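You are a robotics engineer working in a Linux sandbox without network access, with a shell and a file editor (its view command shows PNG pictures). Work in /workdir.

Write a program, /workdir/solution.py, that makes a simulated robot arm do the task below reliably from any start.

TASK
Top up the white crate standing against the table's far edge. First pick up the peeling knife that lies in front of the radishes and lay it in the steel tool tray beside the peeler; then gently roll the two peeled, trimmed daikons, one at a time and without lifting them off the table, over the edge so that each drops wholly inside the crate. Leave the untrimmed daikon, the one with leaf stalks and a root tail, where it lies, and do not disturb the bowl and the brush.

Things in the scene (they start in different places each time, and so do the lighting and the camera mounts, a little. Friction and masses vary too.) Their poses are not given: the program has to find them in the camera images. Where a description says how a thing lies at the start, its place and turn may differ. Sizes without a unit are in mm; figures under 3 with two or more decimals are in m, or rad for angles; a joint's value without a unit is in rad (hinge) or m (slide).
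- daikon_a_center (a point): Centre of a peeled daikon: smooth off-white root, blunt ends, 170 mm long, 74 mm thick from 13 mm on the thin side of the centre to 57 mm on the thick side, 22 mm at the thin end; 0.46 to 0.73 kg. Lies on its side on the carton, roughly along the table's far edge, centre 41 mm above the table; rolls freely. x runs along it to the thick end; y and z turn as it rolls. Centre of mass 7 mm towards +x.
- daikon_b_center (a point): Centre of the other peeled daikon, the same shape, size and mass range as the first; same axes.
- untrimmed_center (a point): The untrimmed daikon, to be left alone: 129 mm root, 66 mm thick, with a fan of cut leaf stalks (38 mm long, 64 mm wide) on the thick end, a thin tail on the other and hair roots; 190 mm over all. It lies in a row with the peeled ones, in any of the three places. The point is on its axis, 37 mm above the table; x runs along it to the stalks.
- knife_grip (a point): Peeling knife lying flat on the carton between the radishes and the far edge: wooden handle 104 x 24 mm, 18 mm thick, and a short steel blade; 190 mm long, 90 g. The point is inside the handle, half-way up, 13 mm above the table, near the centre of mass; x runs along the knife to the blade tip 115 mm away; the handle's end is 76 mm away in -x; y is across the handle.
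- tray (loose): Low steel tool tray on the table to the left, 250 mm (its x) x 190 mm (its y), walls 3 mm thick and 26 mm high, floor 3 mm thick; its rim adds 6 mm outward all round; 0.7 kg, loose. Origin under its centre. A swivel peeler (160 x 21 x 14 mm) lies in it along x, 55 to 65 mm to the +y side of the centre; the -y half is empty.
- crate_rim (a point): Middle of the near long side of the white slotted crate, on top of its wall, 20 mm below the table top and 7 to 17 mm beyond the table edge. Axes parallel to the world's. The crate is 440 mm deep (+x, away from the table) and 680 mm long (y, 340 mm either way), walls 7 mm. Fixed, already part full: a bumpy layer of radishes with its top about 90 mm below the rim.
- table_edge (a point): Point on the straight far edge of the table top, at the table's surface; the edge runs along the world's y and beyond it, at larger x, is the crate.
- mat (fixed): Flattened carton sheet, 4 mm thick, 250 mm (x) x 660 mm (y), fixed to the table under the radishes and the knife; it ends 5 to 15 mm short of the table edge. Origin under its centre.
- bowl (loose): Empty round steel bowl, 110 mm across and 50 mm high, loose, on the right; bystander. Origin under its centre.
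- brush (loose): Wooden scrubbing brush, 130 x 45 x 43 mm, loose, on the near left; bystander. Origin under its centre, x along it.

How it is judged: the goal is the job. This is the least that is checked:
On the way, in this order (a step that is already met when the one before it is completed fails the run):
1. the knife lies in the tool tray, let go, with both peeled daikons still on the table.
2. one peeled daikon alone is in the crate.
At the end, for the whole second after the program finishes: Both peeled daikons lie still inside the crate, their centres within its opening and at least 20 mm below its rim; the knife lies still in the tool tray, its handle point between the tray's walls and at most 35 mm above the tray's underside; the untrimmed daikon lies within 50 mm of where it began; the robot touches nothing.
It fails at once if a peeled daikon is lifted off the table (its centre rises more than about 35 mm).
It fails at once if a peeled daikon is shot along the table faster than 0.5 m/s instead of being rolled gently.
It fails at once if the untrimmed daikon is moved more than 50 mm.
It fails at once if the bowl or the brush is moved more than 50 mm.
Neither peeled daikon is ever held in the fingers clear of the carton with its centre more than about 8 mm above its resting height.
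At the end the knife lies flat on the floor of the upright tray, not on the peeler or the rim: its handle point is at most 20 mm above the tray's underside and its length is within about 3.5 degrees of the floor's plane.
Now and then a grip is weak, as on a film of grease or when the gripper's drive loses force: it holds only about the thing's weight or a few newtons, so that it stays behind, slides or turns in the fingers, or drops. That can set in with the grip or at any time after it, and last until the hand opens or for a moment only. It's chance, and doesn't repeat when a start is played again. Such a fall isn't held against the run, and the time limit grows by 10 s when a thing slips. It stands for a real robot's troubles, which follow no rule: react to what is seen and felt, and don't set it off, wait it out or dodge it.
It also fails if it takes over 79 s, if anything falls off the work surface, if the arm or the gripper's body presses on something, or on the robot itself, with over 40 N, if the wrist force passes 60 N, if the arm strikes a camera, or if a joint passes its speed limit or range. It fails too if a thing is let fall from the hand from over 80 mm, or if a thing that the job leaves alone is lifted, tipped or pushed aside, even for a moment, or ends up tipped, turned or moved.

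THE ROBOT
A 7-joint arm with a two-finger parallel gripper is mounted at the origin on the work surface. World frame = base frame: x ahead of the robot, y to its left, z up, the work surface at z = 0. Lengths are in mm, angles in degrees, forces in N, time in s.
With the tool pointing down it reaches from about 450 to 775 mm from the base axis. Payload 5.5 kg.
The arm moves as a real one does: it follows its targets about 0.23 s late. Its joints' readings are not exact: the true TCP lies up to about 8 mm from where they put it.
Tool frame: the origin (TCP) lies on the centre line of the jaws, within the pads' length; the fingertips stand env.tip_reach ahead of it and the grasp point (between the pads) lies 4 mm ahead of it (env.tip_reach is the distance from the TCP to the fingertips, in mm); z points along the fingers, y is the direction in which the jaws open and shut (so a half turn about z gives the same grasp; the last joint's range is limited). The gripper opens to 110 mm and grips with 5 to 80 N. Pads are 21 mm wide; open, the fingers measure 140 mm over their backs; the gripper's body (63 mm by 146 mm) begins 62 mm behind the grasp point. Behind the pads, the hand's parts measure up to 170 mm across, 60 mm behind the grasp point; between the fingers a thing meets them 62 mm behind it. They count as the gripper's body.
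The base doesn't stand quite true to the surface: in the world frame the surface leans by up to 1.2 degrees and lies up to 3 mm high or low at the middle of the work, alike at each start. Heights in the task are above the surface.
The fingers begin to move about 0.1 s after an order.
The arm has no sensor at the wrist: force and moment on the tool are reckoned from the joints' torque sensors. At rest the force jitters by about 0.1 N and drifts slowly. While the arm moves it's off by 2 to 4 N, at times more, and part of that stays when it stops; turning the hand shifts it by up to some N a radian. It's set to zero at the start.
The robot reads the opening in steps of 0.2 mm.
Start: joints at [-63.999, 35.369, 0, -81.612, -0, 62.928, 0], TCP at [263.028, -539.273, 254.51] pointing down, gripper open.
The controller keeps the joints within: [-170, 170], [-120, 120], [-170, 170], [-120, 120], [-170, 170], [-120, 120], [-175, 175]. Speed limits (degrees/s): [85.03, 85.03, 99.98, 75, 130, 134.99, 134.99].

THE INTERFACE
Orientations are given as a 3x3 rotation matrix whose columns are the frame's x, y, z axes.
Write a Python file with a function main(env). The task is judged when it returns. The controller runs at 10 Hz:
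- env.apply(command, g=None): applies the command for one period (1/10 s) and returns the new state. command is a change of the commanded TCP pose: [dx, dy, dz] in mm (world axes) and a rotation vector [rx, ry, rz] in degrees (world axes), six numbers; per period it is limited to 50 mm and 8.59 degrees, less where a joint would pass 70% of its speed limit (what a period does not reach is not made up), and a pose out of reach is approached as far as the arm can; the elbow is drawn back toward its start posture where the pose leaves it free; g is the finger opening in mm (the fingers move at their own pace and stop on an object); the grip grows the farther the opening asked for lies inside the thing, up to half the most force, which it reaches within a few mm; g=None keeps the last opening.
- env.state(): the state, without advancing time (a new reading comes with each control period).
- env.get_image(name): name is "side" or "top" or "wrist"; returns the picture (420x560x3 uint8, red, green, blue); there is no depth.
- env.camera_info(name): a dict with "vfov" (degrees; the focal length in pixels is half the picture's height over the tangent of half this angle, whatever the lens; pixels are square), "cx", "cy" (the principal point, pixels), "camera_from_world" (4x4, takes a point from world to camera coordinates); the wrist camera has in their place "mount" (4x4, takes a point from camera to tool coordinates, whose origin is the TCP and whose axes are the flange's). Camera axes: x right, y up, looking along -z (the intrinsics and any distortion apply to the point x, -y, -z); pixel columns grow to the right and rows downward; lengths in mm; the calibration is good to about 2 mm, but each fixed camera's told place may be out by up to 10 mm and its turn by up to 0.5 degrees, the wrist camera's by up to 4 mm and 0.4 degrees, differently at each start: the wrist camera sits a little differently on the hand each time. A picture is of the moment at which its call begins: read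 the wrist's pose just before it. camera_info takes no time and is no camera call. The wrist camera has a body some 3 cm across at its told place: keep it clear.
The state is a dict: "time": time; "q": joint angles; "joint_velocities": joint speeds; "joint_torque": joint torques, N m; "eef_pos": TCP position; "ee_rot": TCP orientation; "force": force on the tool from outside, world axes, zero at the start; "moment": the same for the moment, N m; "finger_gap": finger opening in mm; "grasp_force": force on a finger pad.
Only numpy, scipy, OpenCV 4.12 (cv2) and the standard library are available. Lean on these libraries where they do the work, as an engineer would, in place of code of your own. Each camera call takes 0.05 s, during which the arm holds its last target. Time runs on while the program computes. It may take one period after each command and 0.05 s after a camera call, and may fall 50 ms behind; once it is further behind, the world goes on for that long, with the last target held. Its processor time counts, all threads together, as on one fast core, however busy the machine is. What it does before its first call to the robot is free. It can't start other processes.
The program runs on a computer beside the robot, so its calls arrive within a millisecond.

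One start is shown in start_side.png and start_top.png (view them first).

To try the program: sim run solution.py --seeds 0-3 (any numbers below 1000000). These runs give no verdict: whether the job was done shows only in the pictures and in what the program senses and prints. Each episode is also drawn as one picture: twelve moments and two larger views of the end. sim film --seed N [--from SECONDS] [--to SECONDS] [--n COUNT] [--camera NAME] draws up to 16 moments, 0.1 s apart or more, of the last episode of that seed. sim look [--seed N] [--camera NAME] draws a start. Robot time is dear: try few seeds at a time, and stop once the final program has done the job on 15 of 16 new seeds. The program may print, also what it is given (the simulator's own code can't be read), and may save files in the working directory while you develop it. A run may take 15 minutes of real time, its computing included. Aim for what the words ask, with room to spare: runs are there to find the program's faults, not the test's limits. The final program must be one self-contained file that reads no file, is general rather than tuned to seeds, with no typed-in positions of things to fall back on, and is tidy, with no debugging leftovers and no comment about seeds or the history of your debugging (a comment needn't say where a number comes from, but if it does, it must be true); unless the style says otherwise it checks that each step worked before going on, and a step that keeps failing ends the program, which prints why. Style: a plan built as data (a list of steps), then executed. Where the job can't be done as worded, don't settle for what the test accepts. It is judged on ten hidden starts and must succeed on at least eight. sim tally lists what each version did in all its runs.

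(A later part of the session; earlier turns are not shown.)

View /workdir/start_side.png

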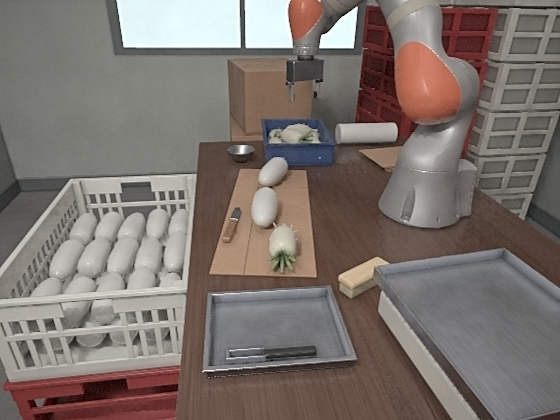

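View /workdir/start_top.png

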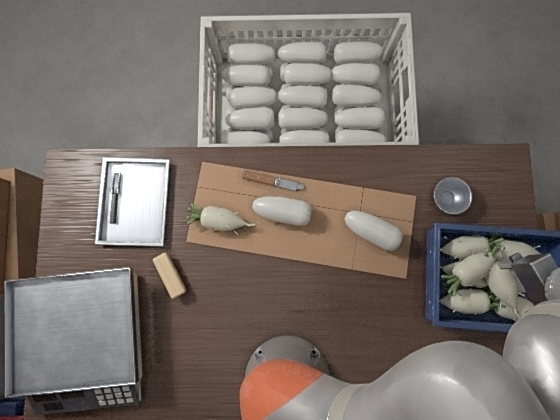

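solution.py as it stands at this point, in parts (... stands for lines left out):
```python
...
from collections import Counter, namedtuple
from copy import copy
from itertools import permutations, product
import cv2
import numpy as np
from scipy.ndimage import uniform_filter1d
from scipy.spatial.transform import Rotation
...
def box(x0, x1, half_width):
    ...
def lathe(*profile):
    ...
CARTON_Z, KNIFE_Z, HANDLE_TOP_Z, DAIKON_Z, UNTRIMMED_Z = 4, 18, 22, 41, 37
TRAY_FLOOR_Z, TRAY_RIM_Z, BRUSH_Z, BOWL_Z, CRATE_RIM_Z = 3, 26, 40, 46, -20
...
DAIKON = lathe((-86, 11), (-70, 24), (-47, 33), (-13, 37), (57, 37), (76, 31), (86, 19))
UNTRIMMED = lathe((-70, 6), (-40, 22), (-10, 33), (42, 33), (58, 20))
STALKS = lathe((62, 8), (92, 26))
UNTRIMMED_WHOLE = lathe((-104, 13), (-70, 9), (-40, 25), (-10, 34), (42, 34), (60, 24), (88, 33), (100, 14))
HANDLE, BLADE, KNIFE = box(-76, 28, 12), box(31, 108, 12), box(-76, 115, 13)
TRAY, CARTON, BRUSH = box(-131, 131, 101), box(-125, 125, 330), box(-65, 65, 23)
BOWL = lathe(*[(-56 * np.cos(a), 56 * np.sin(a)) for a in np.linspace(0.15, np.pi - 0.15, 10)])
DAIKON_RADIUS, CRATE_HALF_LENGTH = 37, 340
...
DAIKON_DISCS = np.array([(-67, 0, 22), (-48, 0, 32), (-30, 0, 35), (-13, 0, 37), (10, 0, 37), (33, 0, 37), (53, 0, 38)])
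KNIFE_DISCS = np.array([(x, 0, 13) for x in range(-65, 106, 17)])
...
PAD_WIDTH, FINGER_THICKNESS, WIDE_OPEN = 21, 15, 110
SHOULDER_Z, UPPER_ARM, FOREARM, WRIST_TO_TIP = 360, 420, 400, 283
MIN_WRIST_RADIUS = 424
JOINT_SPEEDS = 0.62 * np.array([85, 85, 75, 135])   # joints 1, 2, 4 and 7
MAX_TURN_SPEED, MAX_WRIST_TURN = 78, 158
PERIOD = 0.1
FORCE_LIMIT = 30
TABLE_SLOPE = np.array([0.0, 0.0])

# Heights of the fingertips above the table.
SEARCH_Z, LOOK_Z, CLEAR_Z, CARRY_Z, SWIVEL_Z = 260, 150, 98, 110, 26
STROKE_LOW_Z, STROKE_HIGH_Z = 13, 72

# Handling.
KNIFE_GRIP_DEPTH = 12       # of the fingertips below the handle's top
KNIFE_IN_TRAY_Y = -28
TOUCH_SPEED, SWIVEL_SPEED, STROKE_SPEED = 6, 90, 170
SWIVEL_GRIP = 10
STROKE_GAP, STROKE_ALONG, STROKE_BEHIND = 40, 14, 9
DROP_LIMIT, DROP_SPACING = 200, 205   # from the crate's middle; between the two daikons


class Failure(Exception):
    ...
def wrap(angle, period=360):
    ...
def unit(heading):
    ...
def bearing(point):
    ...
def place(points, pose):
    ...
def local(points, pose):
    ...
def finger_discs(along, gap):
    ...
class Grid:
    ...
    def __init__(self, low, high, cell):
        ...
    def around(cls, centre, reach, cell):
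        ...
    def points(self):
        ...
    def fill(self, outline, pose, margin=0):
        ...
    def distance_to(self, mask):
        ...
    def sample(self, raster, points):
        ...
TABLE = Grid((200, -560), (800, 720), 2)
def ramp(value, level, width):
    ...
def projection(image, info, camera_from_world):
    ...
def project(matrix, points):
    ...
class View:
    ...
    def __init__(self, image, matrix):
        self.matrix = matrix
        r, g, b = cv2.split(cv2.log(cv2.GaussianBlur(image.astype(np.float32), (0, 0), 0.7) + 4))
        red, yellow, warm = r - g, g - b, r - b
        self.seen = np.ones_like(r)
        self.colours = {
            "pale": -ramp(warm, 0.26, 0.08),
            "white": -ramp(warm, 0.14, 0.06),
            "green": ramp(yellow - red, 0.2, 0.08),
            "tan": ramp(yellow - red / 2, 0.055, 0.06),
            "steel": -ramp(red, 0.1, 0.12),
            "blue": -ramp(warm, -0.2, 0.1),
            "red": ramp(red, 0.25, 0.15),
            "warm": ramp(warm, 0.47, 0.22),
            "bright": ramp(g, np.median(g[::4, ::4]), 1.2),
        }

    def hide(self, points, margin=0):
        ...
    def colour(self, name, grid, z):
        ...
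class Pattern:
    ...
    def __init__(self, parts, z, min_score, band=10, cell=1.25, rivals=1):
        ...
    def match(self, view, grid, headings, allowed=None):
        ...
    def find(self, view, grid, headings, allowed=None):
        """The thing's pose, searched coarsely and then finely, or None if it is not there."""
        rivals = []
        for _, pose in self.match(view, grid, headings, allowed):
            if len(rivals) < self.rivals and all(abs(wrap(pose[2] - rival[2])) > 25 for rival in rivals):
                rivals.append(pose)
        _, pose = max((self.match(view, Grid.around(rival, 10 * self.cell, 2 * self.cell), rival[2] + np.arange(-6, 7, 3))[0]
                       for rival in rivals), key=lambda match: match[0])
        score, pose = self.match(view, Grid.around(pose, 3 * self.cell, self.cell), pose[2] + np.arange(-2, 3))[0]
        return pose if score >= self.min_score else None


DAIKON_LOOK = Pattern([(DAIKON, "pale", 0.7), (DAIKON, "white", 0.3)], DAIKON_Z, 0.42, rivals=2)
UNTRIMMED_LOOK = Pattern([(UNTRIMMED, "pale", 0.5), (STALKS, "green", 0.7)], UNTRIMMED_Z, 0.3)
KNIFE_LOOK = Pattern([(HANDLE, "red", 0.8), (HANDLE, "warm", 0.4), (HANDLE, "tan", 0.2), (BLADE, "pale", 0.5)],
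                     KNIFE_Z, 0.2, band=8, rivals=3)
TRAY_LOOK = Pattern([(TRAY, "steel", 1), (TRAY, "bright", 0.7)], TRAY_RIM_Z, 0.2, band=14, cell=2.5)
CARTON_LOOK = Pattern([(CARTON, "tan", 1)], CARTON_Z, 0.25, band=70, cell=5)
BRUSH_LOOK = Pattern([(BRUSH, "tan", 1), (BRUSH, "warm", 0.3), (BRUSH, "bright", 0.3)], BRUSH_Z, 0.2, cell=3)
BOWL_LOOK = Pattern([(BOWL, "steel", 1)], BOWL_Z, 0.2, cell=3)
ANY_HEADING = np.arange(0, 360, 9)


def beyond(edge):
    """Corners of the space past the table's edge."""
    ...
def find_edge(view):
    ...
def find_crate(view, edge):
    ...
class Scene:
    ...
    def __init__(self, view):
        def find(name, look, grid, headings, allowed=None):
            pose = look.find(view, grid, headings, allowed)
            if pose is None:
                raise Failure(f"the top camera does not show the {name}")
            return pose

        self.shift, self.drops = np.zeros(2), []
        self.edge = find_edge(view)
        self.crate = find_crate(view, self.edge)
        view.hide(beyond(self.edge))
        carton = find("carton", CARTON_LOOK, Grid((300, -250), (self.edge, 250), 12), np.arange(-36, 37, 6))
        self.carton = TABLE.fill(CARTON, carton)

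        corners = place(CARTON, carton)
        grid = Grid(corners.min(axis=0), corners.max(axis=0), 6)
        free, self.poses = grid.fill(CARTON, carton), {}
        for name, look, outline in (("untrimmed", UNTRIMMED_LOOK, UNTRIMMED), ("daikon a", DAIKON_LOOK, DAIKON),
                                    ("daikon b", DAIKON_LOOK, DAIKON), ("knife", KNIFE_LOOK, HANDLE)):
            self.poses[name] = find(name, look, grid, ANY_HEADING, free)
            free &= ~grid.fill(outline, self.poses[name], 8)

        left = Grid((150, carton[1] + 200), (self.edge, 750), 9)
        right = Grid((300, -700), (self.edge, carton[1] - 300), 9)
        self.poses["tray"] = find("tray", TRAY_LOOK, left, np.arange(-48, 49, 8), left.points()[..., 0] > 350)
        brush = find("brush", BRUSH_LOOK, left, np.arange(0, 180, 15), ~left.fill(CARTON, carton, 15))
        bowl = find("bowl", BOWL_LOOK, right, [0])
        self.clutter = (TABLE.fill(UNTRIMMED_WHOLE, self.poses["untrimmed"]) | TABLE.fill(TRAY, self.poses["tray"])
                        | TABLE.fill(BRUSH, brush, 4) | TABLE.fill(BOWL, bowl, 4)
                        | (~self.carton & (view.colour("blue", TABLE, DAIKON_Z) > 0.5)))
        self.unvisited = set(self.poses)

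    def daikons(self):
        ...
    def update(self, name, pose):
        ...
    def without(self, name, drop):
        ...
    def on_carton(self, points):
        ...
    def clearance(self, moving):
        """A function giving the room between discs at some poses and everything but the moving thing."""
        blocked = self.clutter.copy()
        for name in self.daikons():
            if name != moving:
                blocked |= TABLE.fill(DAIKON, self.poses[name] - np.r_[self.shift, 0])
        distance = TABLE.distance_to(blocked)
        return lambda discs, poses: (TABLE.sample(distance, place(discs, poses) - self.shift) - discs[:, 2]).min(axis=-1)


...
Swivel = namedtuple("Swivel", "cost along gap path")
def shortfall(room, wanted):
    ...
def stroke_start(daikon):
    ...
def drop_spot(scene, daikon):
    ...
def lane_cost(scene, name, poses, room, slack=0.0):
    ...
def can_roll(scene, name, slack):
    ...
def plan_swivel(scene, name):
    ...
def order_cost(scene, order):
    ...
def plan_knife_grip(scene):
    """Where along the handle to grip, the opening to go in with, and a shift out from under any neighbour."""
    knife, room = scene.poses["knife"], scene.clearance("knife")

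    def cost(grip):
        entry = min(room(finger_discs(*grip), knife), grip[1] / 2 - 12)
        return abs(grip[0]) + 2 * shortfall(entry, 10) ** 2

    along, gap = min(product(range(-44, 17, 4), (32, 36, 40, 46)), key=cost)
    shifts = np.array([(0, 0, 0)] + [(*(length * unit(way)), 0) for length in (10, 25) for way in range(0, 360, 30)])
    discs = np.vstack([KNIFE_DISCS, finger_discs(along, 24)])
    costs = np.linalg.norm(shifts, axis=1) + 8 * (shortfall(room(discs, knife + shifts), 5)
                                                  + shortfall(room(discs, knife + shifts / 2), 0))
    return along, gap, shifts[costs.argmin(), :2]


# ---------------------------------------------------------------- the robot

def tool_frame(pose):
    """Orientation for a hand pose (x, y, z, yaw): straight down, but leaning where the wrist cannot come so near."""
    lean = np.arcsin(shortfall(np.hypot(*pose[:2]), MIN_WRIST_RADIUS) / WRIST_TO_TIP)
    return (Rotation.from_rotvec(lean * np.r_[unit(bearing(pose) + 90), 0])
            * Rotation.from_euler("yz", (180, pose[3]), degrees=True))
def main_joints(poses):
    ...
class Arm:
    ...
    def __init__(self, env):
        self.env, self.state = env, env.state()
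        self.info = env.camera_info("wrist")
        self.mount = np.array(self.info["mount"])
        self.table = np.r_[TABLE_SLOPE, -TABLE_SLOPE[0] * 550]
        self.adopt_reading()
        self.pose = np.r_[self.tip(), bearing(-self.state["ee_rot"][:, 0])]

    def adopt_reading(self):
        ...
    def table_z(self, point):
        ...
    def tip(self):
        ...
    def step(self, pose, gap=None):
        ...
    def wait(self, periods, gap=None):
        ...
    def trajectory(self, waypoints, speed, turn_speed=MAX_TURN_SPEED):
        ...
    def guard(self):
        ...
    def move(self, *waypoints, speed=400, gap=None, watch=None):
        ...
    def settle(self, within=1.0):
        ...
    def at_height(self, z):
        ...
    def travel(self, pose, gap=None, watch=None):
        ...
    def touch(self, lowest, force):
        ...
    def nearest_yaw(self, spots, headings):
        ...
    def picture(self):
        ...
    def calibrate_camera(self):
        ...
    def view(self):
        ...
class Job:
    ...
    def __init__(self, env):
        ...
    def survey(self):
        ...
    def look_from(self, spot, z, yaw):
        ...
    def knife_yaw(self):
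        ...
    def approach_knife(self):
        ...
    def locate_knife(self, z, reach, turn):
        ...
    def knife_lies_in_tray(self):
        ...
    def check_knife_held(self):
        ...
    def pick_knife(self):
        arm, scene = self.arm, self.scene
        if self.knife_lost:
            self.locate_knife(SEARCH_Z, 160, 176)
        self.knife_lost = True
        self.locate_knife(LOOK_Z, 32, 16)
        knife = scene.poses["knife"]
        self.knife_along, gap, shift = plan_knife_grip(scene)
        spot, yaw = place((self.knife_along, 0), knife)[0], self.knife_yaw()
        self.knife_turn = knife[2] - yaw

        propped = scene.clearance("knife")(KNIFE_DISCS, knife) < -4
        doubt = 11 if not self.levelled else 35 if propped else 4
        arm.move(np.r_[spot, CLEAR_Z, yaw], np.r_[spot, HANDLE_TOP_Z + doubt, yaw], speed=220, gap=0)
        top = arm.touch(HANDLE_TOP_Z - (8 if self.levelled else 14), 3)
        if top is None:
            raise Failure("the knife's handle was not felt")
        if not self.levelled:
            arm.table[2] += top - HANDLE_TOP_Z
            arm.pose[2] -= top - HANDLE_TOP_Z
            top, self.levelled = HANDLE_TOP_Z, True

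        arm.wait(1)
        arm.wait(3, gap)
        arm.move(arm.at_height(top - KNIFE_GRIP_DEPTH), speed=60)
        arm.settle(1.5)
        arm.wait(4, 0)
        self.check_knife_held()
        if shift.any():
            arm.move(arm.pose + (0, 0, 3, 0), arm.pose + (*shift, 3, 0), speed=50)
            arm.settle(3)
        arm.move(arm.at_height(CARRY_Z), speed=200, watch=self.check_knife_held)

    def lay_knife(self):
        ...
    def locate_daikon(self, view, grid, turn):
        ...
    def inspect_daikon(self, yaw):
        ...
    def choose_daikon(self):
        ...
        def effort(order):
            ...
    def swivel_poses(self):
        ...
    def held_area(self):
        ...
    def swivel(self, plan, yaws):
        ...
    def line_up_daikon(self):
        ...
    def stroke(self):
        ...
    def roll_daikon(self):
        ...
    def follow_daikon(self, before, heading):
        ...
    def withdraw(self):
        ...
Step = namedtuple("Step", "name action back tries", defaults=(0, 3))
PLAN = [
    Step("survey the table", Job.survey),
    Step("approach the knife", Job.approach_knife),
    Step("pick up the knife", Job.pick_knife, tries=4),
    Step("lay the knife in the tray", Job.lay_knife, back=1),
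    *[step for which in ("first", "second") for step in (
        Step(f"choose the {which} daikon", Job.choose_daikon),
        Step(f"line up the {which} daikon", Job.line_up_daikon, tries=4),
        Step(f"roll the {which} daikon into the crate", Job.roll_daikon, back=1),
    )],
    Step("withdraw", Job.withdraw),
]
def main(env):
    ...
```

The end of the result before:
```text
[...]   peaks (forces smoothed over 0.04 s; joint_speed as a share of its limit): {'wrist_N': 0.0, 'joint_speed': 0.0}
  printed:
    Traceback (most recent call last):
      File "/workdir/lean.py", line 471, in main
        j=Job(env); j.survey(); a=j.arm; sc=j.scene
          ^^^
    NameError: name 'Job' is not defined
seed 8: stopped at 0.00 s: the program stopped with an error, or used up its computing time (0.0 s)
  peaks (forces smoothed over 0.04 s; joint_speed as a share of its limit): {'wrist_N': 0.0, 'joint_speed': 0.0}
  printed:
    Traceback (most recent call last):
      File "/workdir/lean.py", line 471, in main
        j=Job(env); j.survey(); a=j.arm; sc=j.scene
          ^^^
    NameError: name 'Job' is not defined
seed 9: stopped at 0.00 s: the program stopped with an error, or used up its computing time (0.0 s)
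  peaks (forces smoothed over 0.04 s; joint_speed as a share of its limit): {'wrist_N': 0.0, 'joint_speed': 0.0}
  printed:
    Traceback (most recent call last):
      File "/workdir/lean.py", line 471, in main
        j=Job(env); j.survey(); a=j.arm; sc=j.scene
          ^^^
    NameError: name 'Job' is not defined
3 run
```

```bash
cd /workdir; sed -n '/^def main(env)/,$p' lean.py > lean_main.txt; sed '/^def main(env)/,$d' solution.py | cat - lean_main.txt > lean.py; sim run lean.py --seeds 7
```

```text
seed 7: ran (22.74 s, 0.69 s of it while the program computed)
  peaks (forces smoothed over 0.04 s; joint_speed as a share of its limit): {'wrist_N': 34.59, 'joint_speed': 0.61}
  printed:
    mount [-1.266 -2.323  0.351]
    shift [5.25 6.75] [ 585.039 -151.685  104.   ] [ 590.289 -144.935  104.   ] 689.25
    [ 669.25 -327.25] 0 9.251183697217705
    [ 335.25 -273.25] 0 5.926306485543481
    [529.25 286.75] 4 4.182603755346509
    [665.25 306.75] 0 1.2506765569220164
    plane [  8.138 -12.794   4.132] [ 0.038 -0.046  0.112 -0.105]
seed 7 drawn, picture: /workdir/pics/film_7_7.png
1 run
```

```bash
cd /workdir; sim run lean.py --seeds 8-10
```

```text
seed 8: stopped at 13.24 s: the force at the wrist passed 60 N (13.24 s, 1.01 s of it while the program computed)
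  peaks (forces smoothed over 0.04 s; joint_speed as a share of its limit): {'wrist_N': 91.83, 'joint_speed': 0.62}
  printed:
    mount [-1.98  -2.688  0.548]
    shift [4.   9.25] [547.845   0.557 100.   ] [551.845   9.807 100.   ] 692.0
    [ 664.   -320.75] 0 9.128200943189665
    [ 456.   -328.75] 4 11.706081407284778
seed 9: ran (23.97 s, 0.72 s of it while the program computed)
  peaks (forces smoothed over 0.04 s; joint_speed as a share of its limit): {'wrist_N': 47.46, 'joint_speed': 0.59}
  printed:
    mount [-1.266  0.631  0.347]
    shift [ 8. -4.] [588.099 -94.608 109.   ] [596.099 -98.608 116.   ] 704.0
    [ 668. -334.] 0 9.325405197657659
    [ 338. -284.] 0 5.989068280979232
    [330. 292.] 4 2.7642377636781887
    [668. 296.] 0 1.3331289352365445
    plane [  7.972 -12.571   4.149] [-0.037  0.04  -0.039  0.036]
seed 10: stopped at 14.95 s: the arm or the gripper's body pressed on something with over 40 N (gripper body/arm wrist3 on scale_c5) (14.95 s, 1.01 s of it while the program computed)
  peaks (forces smoothed over 0.04 s; joint_speed as a share of its limit): {'wrist_N': 98.22, 'joint_speed': 0.62}
  printed:
    mount [-1.974 -3.434  0.547]
    shift [-7.  4.] [561.714 166.111  48.   ] [554.714 170.111  42.   ] 675.0
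    [ 641. -326.] 0 9.040008771485162
    [ 317. -284.] 0 5.943408170915056
seed 8 drawn, picture: /workdir/pics/film_10_8.png
seed 9 drawn, picture: /workdir/pics/film_10_9.png
seed 10 drawn, picture: /workdir/pics/film_10_10.png
3 run
```

View /workdir/pics/film_10_8.png

```bash
cd /workdir; cat > t3.py <<'E'
from solution import *
import pickle
info,shots,log=pickle.load(open('data/probe.pkl','rb'))
out=[]
for s in (9,10,22,17,27,1,29,25):
    im=cv2.imread(f'looks/top_{s}.png')[...,::-1].copy()
    v=View(im,projection(im,info['top'],info['top']['camera_from_world'])); sc=Scene(v); k=sc.poses['knife']
    G=Grid.around(k,125,1)
    pl=np.array([[1,0,G.low[0]],[0,1,G.low[1]],[0,0,18],[0,0,1.]])
    o=cv2.warpPerspective(im,v.matrix@pl,G.size,flags=cv2.WARP_INVERSE_MAP|1)
    row=[o[...,::-1].copy()]+[cv2.applyColorMap(np.uint8((v.colour(c,G,18)+1)*127),cv2.COLORMAP_TURBO) for c in('red','warm','tan','bright')]
    for r in row:
        for ol in (HANDLE,BLADE): cv2.polylines(r,[np.int32(place(ol,k)-G.low+.5)],True,(255,255,255))
    out.append(np.hstack(row))
cv2.imwrite('m.png',np.hstack([np.vstack(out[:4]),np.vstack(out[4:])]))
E
python3 t3.py
```

View /workdir/m.png

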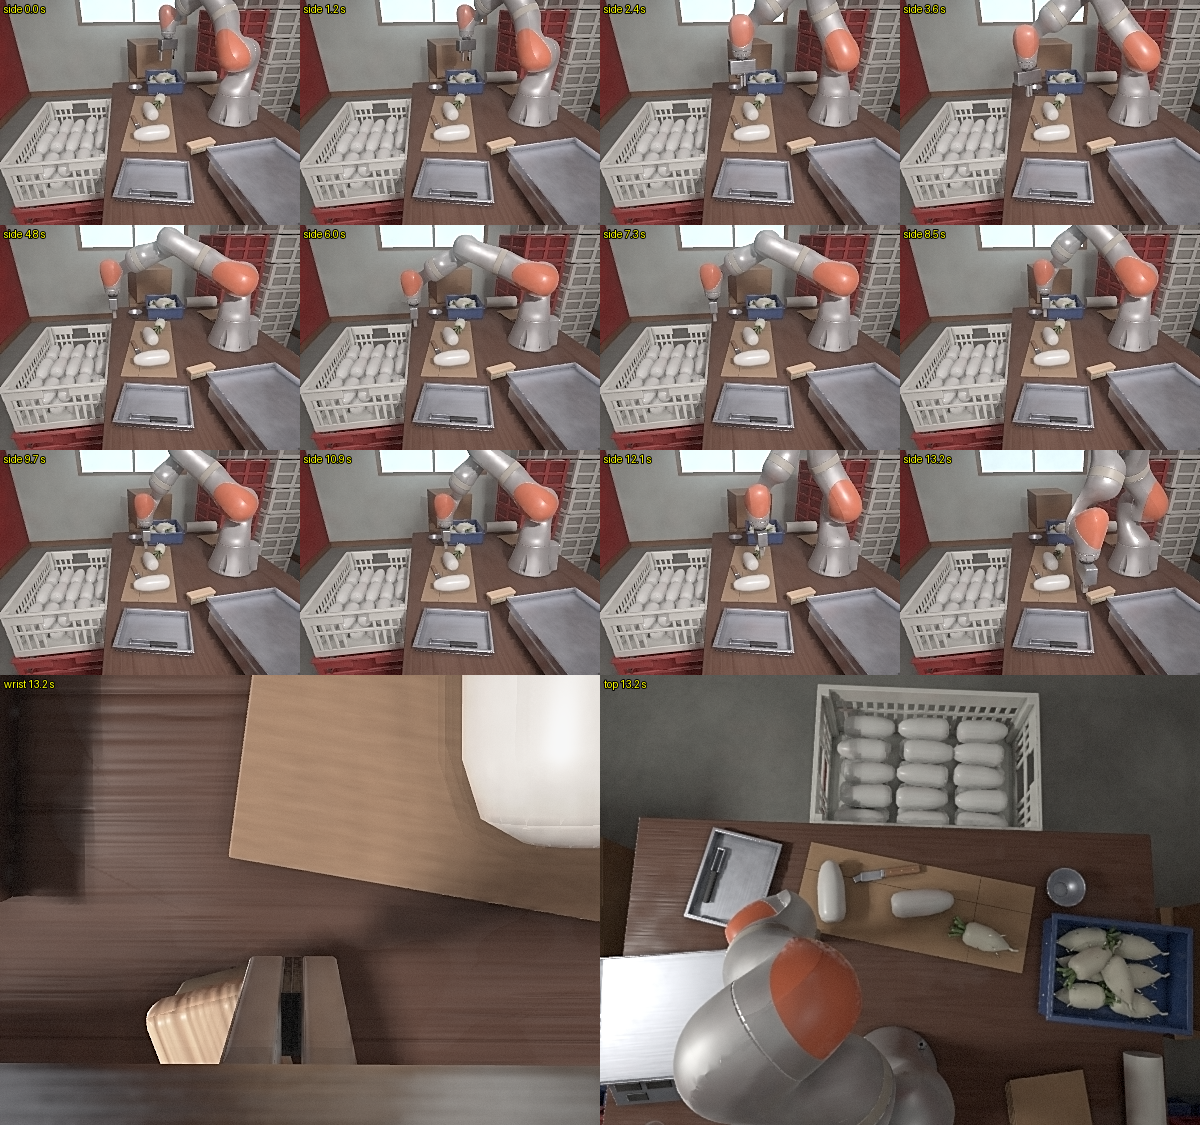

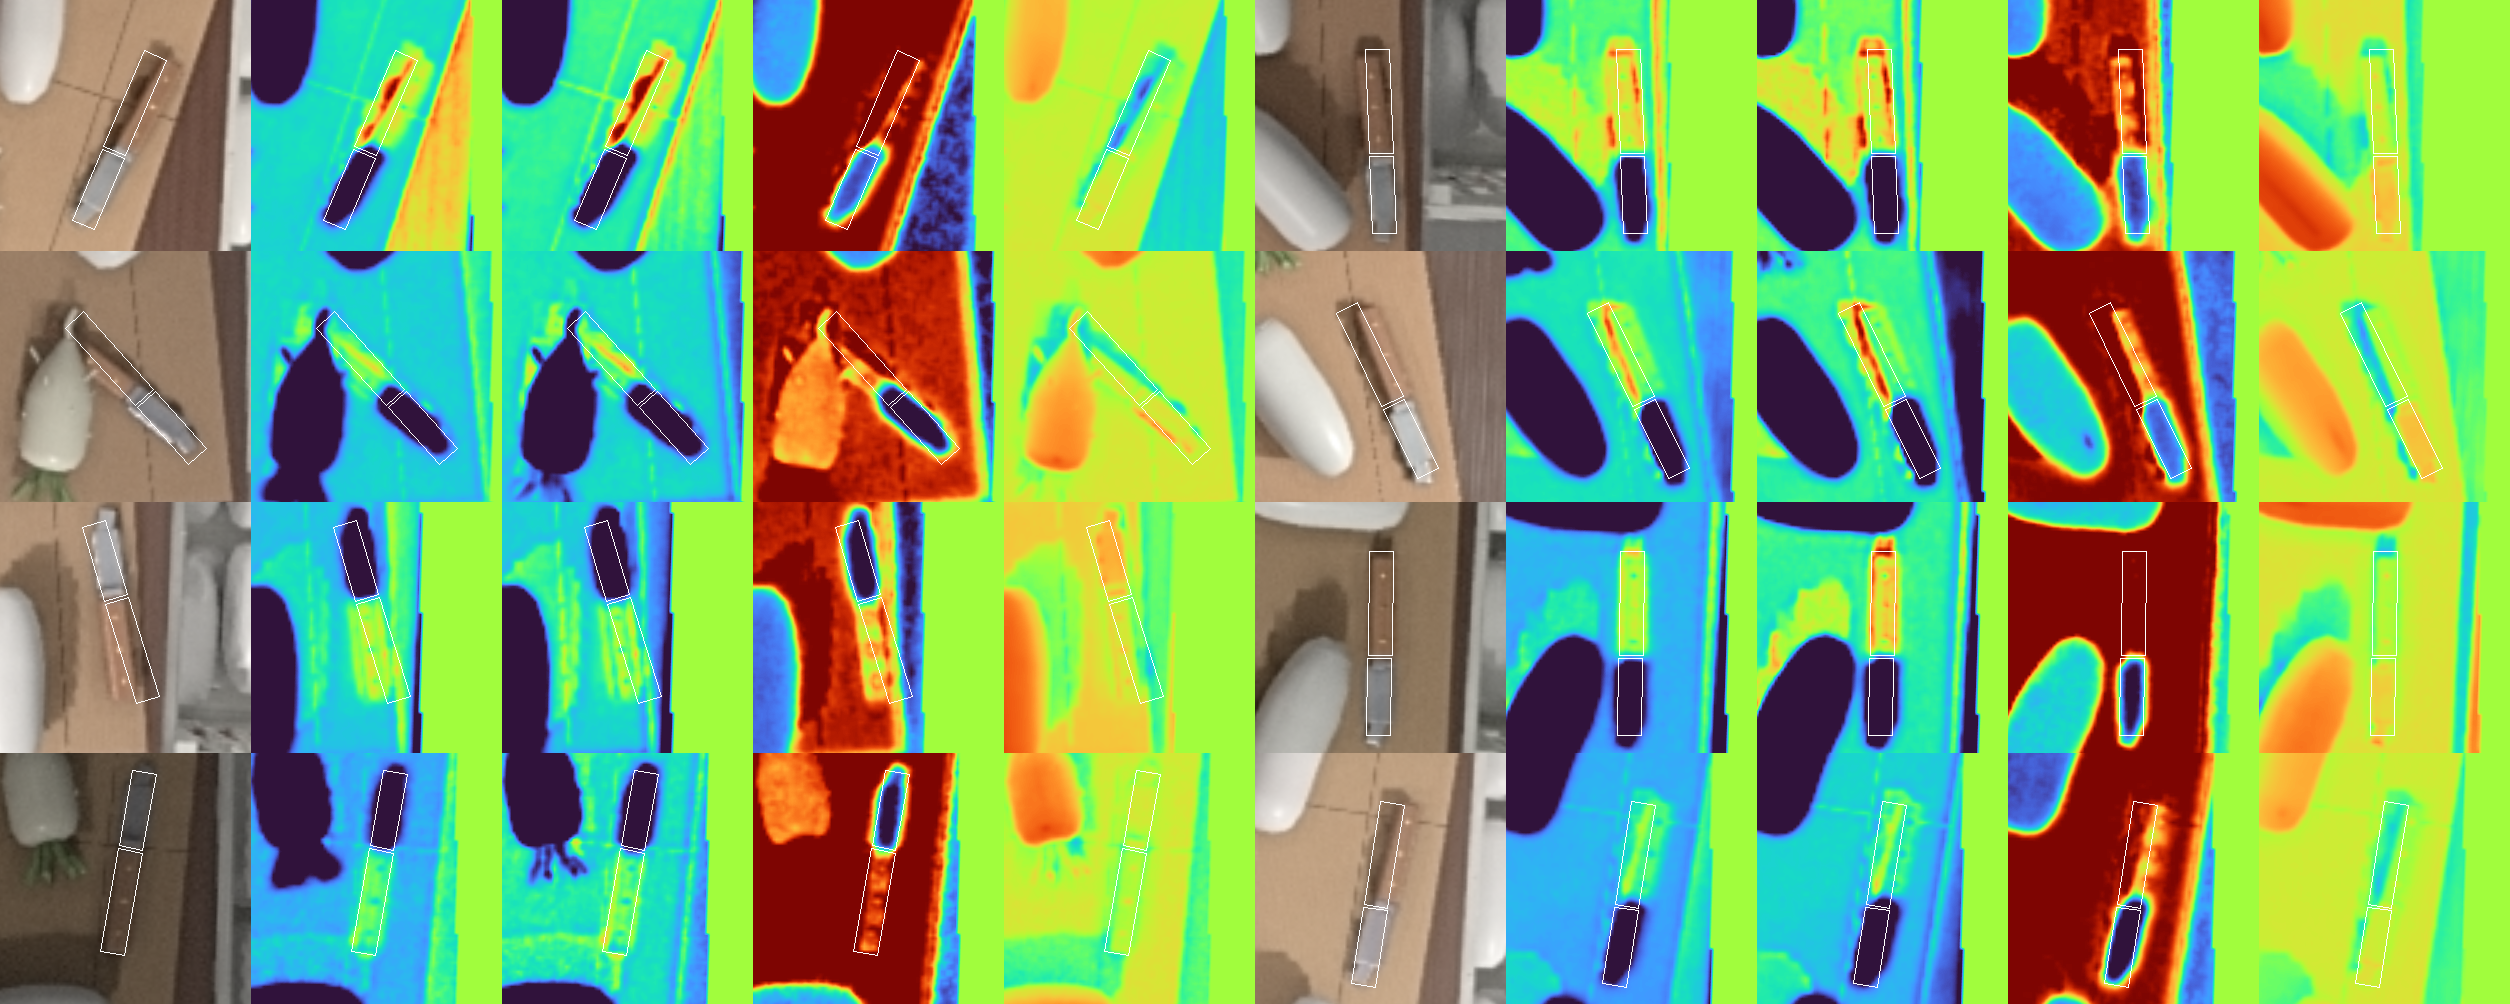

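```bash
cd /workdir; cat > t4.py <<'E'
from solution import *
import pickle
info,shots,log=pickle.load(open('data/probe.pkl','rb'))
out=[]
for s in (9,10,22,17,27,1,29,25,6,13):
    im=cv2.imread(f'looks/top_{s}.png')[...,::-1].copy()
    v=View(im,projection(im,info['top'],info['top']['camera_from_world'])); sc=Scene(v); k=sc.poses['knife']
    G=Grid.around(k,125,1)
    pl=np.array([[1,0,G.low[0]],[0,1,G.low[1]],[0,0,18],[0,0,1.]])
    o=cv2.warpPerspective(cv2.GaussianBlur(im.astype(np.float32),(0,0),.7),v.matrix@pl,G.size,flags=cv2.WARP_INVERSE_MAP|1)
    r,g,b=cv2.split(np.log(o+4)); red=r-g; yel=g-b
    f=lambda x:cv2.applyColorMap(np.uint8(np.clip((x+.1)/.3,0,1)*255),cv2.COLORMAP_TURBO)
    out.append(np.hstack([np.uint8(o[...,::-1]),f(red-.7*yel),f(red-yel),f(yel-.5*red)]))
r=cv2.resize(cv2.applyColorMap(np.arange(256,dtype=np.uint8)[None],cv2.COLORMAP_TURBO),(2008,20))
for k in range(6): cv2.putText(r,'|%.2f'%(k/20-.1),(int(k/6*2008),15),0,.5,(255,255,255))
cv2.imwrite('m.png',np.vstack([np.hstack([np.vstack(out[:5]),np.vstack(out[5:])]),r]))
E
python3 t4.py; python3 t2.py 6 12 >/dev/null
```

View /workdir/m.png

View /workdir/m0.png

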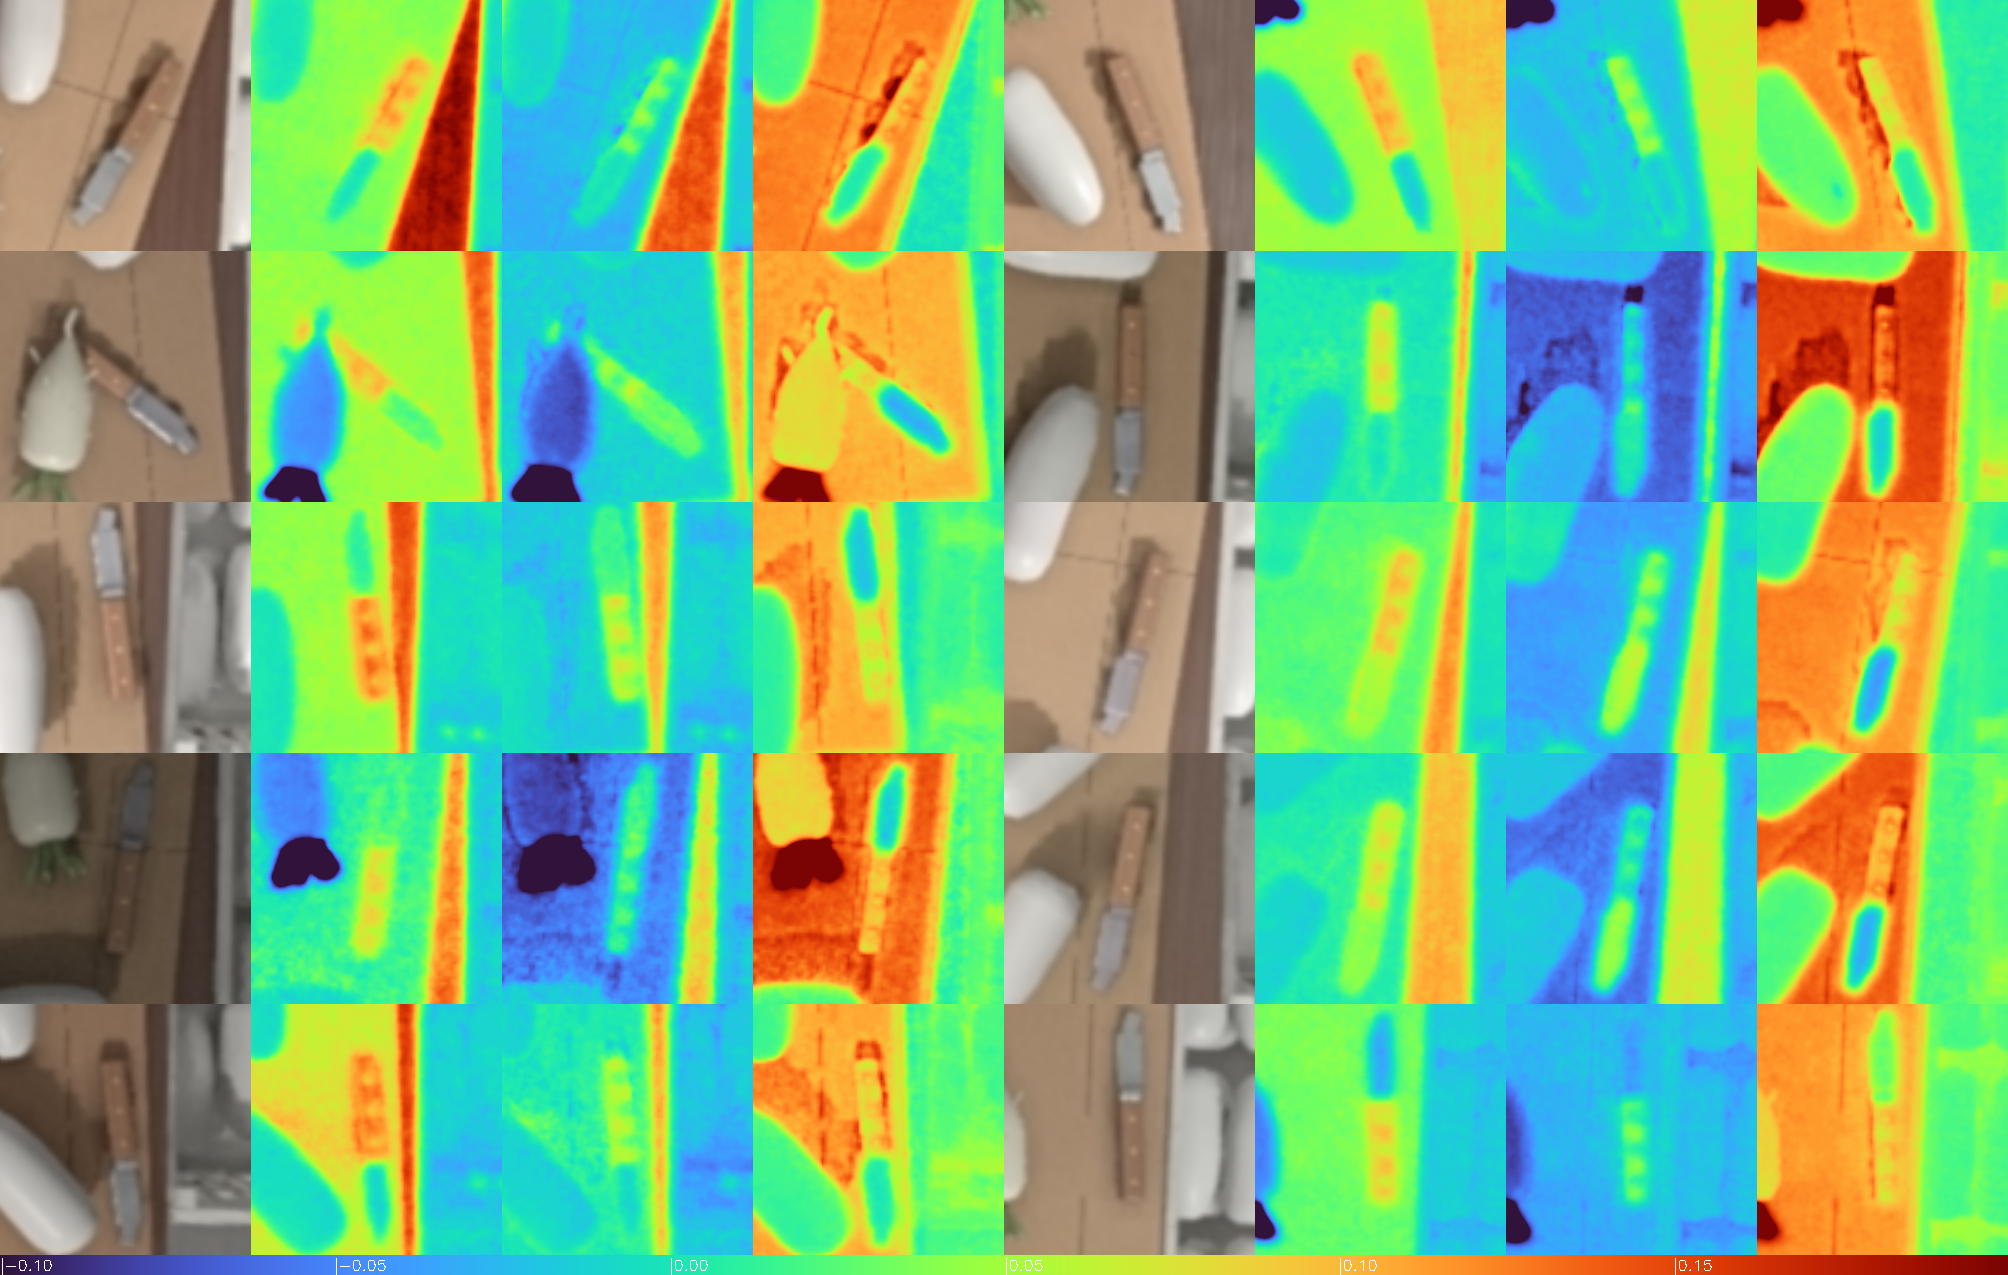

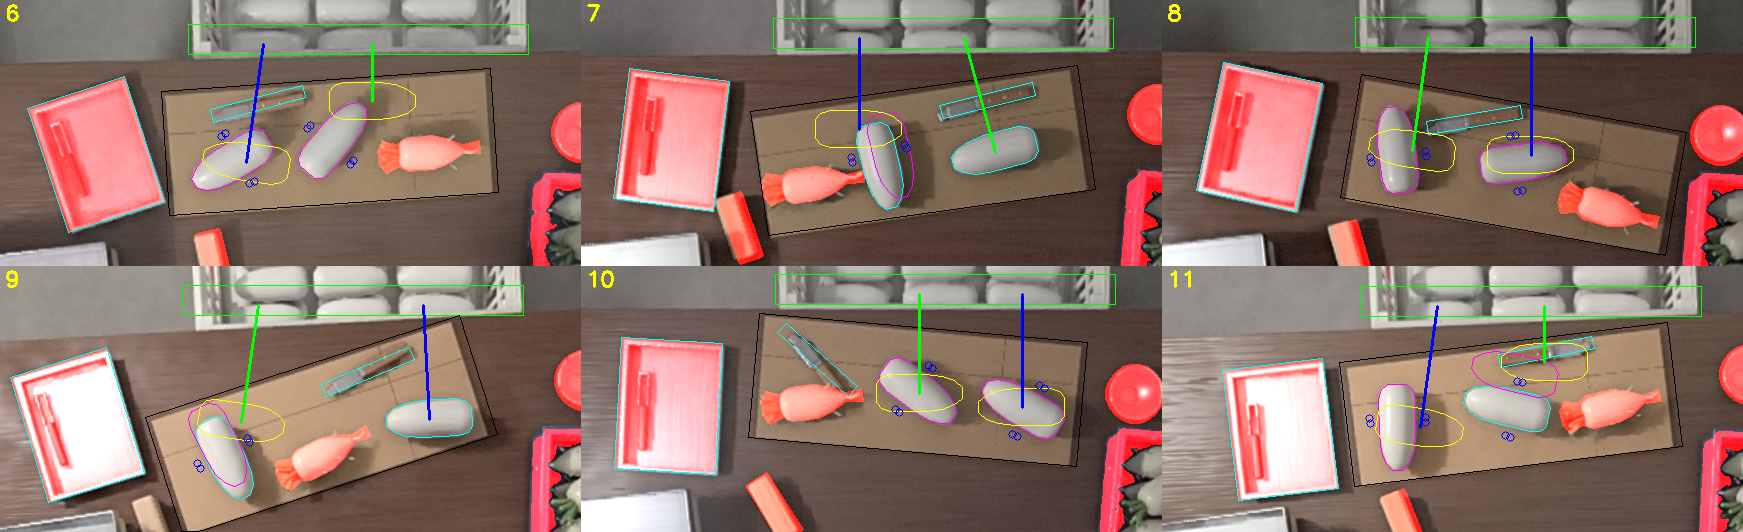

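```bash
cd /workdir; python3 - <<'E'
exec(open('ed.py').read())
rep('''        self.seen = np.ones_like(r)
''','''        tan, rust = yellow - red / 2, red - 0.85 * yellow
        carton = (tan > 0.08)[::3, ::3]
        carton_rust = np.median(rust[::3, ::3][carton]) if carton.mean() > 0.06 else 0
        self.seen = np.ones_like(r)
''')
rep('ramp(yellow - red / 2, 0.055, 0.06),','ramp(tan, 0.055, 0.06),\n            "handle": np.minimum(ramp(rust, float(carton_rust) + 0.035, 0.035), ramp(tan, 0.045, 0.02)),')
rep('''            "red": ramp(red, 0.25, 0.15),
            "warm": ramp(warm, 0.47, 0.22),
''','')
between('KNIFE_LOOK = ','TRAY_LOOK =','KNIFE_LOOK = Pattern([(HANDLE, "handle", 0.7), (BLADE, "pale", 0.5)], KNIFE_Z, 0.2, band=8, rivals=3)\n')
rep('(BRUSH, "warm", 0.3), ','')
rep("~left.fill(CARTON, carton, 15))","~left.fill(CARTON, carton, 22))")
rep("TABLE_SLOPE = np.array([0.0, 0.0])","BASE_LEAN = (0.008, -0.0127, -0.3)   # the table's plane z = a x + b y + c as the arm reads it, measured by touch")
rep("self.table = np.r_[TABLE_SLOPE, -TABLE_SLOPE[0] * 550]","self.table = np.array(BASE_LEAN)")
rep("distance = TABLE.distance_to(blocked)","distance = TABLE.distance_to(blocked) - TABLE.distance_to(~blocked)")
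between("    shifts = np.array([(0, 0, 0)]","# ---------------------------------------------------------------- the robot",'''    shifts = np.array([length * unit(way) for length in range(0, 81, 10) for way in range(0, 360, 30)])
    paths = np.dstack([place(shifts, knife)[:, None] * share + knife[:2] * (1 - share) for share in [np.linspace(0, 1, 9)[:, None]]])
    paths = np.concatenate([paths, np.full((*paths.shape[:2], 1), knife[2])], axis=-1)
    rooms = room(np.vstack([KNIFE_DISCS, finger_discs(along, 24)]), paths)
    costs = (abs(shifts) @ (1, 2) + 15 * shortfall(rooms[:, -1], 4) + 15 * shortfall(rooms.min(axis=1), min(rooms[0, 0], 0))
             + 200 * (paths[:, -1, 0] > max(knife[0] + 1, scene.edge - 40)))
    return along, gap, paths[costs.argmin(), -1, :2] - knife[:2]


''')
rep('''    paths = np.dstack([place(shifts, knife)[:, None] * share + knife[:2] * (1 - share) for share in [np.linspace(0, 1, 9)[:, None]]])
    paths = np.concatenate([paths, np.full((*paths.shape[:2], 1), knife[2])], axis=-1)
''','''    paths = np.linspace(knife, np.c_[place(shifts, knife), np.full(len(shifts), knife[2])], 9, axis=1)
''')
rep("arm.move(arm.pose + (0, 0, 3, 0), arm.pose + (*shift, 3, 0), speed=50)","arm.move(arm.pose + (0, 0, 1, 0), arm.pose + (*shift, 1, 0), speed=70, watch=self.check_knife_held)")
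rep("doubt = 11 if not self.levelled else 35 if propped else 4","doubt = 35 if propped and self.levelled else 5")
rep("(8 if self.levelled else 14)","12")
rep("TOUCH_SPEED, SWIVEL_SPEED, STROKE_SPEED = 6,","TOUCH_SPEED, SWIVEL_SPEED, STROKE_SPEED = 5,")
save()
t=open('t3.py').read().replace("('red','warm','tan','bright')","('handle','pale')").replace("(9,10,22,17,27,1,29,25)","range(36)").replace("cv2.imwrite('m.png',np.hstack([np.vstack(out[:4]),np.vstack(out[4:])]))","cv2.imwrite('m.png',np.vstack([np.hstack([o[:,:251] for o in out[k:k+9]]) for k in range(0,36,9)]))").replace("    for r in row","    print(s,plan_knife_grip(sc),BR[-2:])\n    for r in row").replace("out=[]","out=[];BR=[]\nof=Pattern.find\ndef ff(self,*a):\n    r=of(self,*a); BR.append(r.round()); return r\nPattern.find=ff")
open('t3.py','w').write(t)
E
python3 t3.py
```

View /workdir/m.png

```text
0 (4, 40, array([0., 0.])) [array([228., 314.,   8.]), array([ 582., -421.,    0.])]
1 (0, 46, array([0., 0.])) [array([297., 313.,  27.]), array([ 525., -421.,    0.])]
2 (0, 40, array([0., 0.])) [array([219., 310.,  46.]), array([ 519., -451.,    0.])]
3 (0, 46, array([0., 0.])) [array([234., 259.,  51.]), array([ 522., -514.,    0.])]
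4 (0, 46, array([0., 0.])) [array([276., 314.,  38.]), array([ 522., -475.,    0.])]
5 (0, 46, array([0., 0.])) [array([291., 301.,  35.]), array([ 540., -433.,    0.])]
6 (0, 46, array([0., 0.])) [array([252., 254.,  14.]), array([ 516., -481.,    0.])]
7 (0, 46, array([0., 0.])) [array([324., 362.,  19.]), array([ 552., -472.,    0.])]
8 (0, 46, array([0., 0.])) [array([273., 301.,  16.]), array([ 510., -436.,    0.])]
9 (0, 46, array([0., 0.])) [array([258., 364.,  21.]), array([ 552., -487.,    0.])]
10 (16, 32, array([43.8812221, 40.9199016])) [array([297., 294.,  32.]), array([ 525., -427.,    0.])]
11 (0, 46, array([0., 0.])) [array([264., 198.,  22.]), array([ 564., -493.,    0.])]
12 (0, 46, array([0., 0.])) [array([210., 286.,  27.]), array([ 549., -430.,    0.])]
13 (0, 46, array([0., 0.])) [array([324., 290.,   6.]), array([ 531., -502.,    0.])]
14 (0, 46, array([0., 0.])) [array([339., 295.,  19.]), array([ 540., -484.,    0.])]
15 (0, 46, array([0., 0.])) [array([306., 320.,  12.]), array([ 528., -445.,    0.])]
16 (0, 46, array([0., 0.])) [array([291., 279.,  13.]), array([ 537., -496.,    0.])]
17 (0, 46, array([0., 0.])) [array([291., 317.,  42.]), array([ 522., -481.,    0.])]
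18 (0, 46, array([0., 0.])) [array([315., 290.,   8.]), array([ 537., -445.,    0.])]
19 (0, 46, array([0., 0.])) [array([240., 305.,  15.]), array([ 510., -466.,    0.])]
20 (0, 46, array([0., 0.])) [array([330., 346.,  37.]), array([ 528., -451.,    0.])]
21 (0, 46, array([0., 0.])) [array([264., 295.,   4.]), array([ 564., -478.,    0.])]
22 (0, 46, array([0., 0.])) [array([309., 316.,  21.]), array([ 579., -496.,    0.])]
23 (0, 46, array([0., 0.])) [array([282., 362.,  28.]), array([ 552., -433.,    0.])]
24 (0, 46, array([0., 0.])) [array([183., 261.,   4.]), array([ 525., -493.,    0.])]
25 (0, 46, array([0., 0.])) [array([261., 277.,  16.]), array([ 582., -448.,    0.])]
26 (0, 46, array([0., 0.])) [array([240., 307.,   8.]), array([ 513., -460.,    0.])]
27 (0, 46, array([0., 0.])) [array([345., 295.,  -6.]), array([ 525., -469.,    0.])]
28 (0, 46, array([0., 0.])) [array([279., 301.,  37.]), array([ 525., -502.,    0.])]
29 (-4, 46, array([0., 0.])) [array([291., 247.,  26.]), array([ 549., -445.,    0.])]
30 (0, 46, array([0., 0.])) [array([297., 316.,  28.]), array([ 528., -466.,    0.])]
31 (0, 46, array([0., 0.])) [array([279., 309.,   9.]), array([ 537., -472.,    0.])]
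32 (0, 46, array([0., 0.])) [array([285., 351.,  42.]), array([ 576., -481.,    0.])]
33 (0, 46, array([0., 0.])) [array([240., 336.,  37.]), array([ 552., -496.,    0.])]
34 (0, 46, array([0., 0.])) [array([192., 342.,  33.]), array([ 516., -433.,    0.])]
35 (0, 46, array([0., 0.])) [array([246., 346.,  28.]), array([ 564., -508.,    0.])]
```

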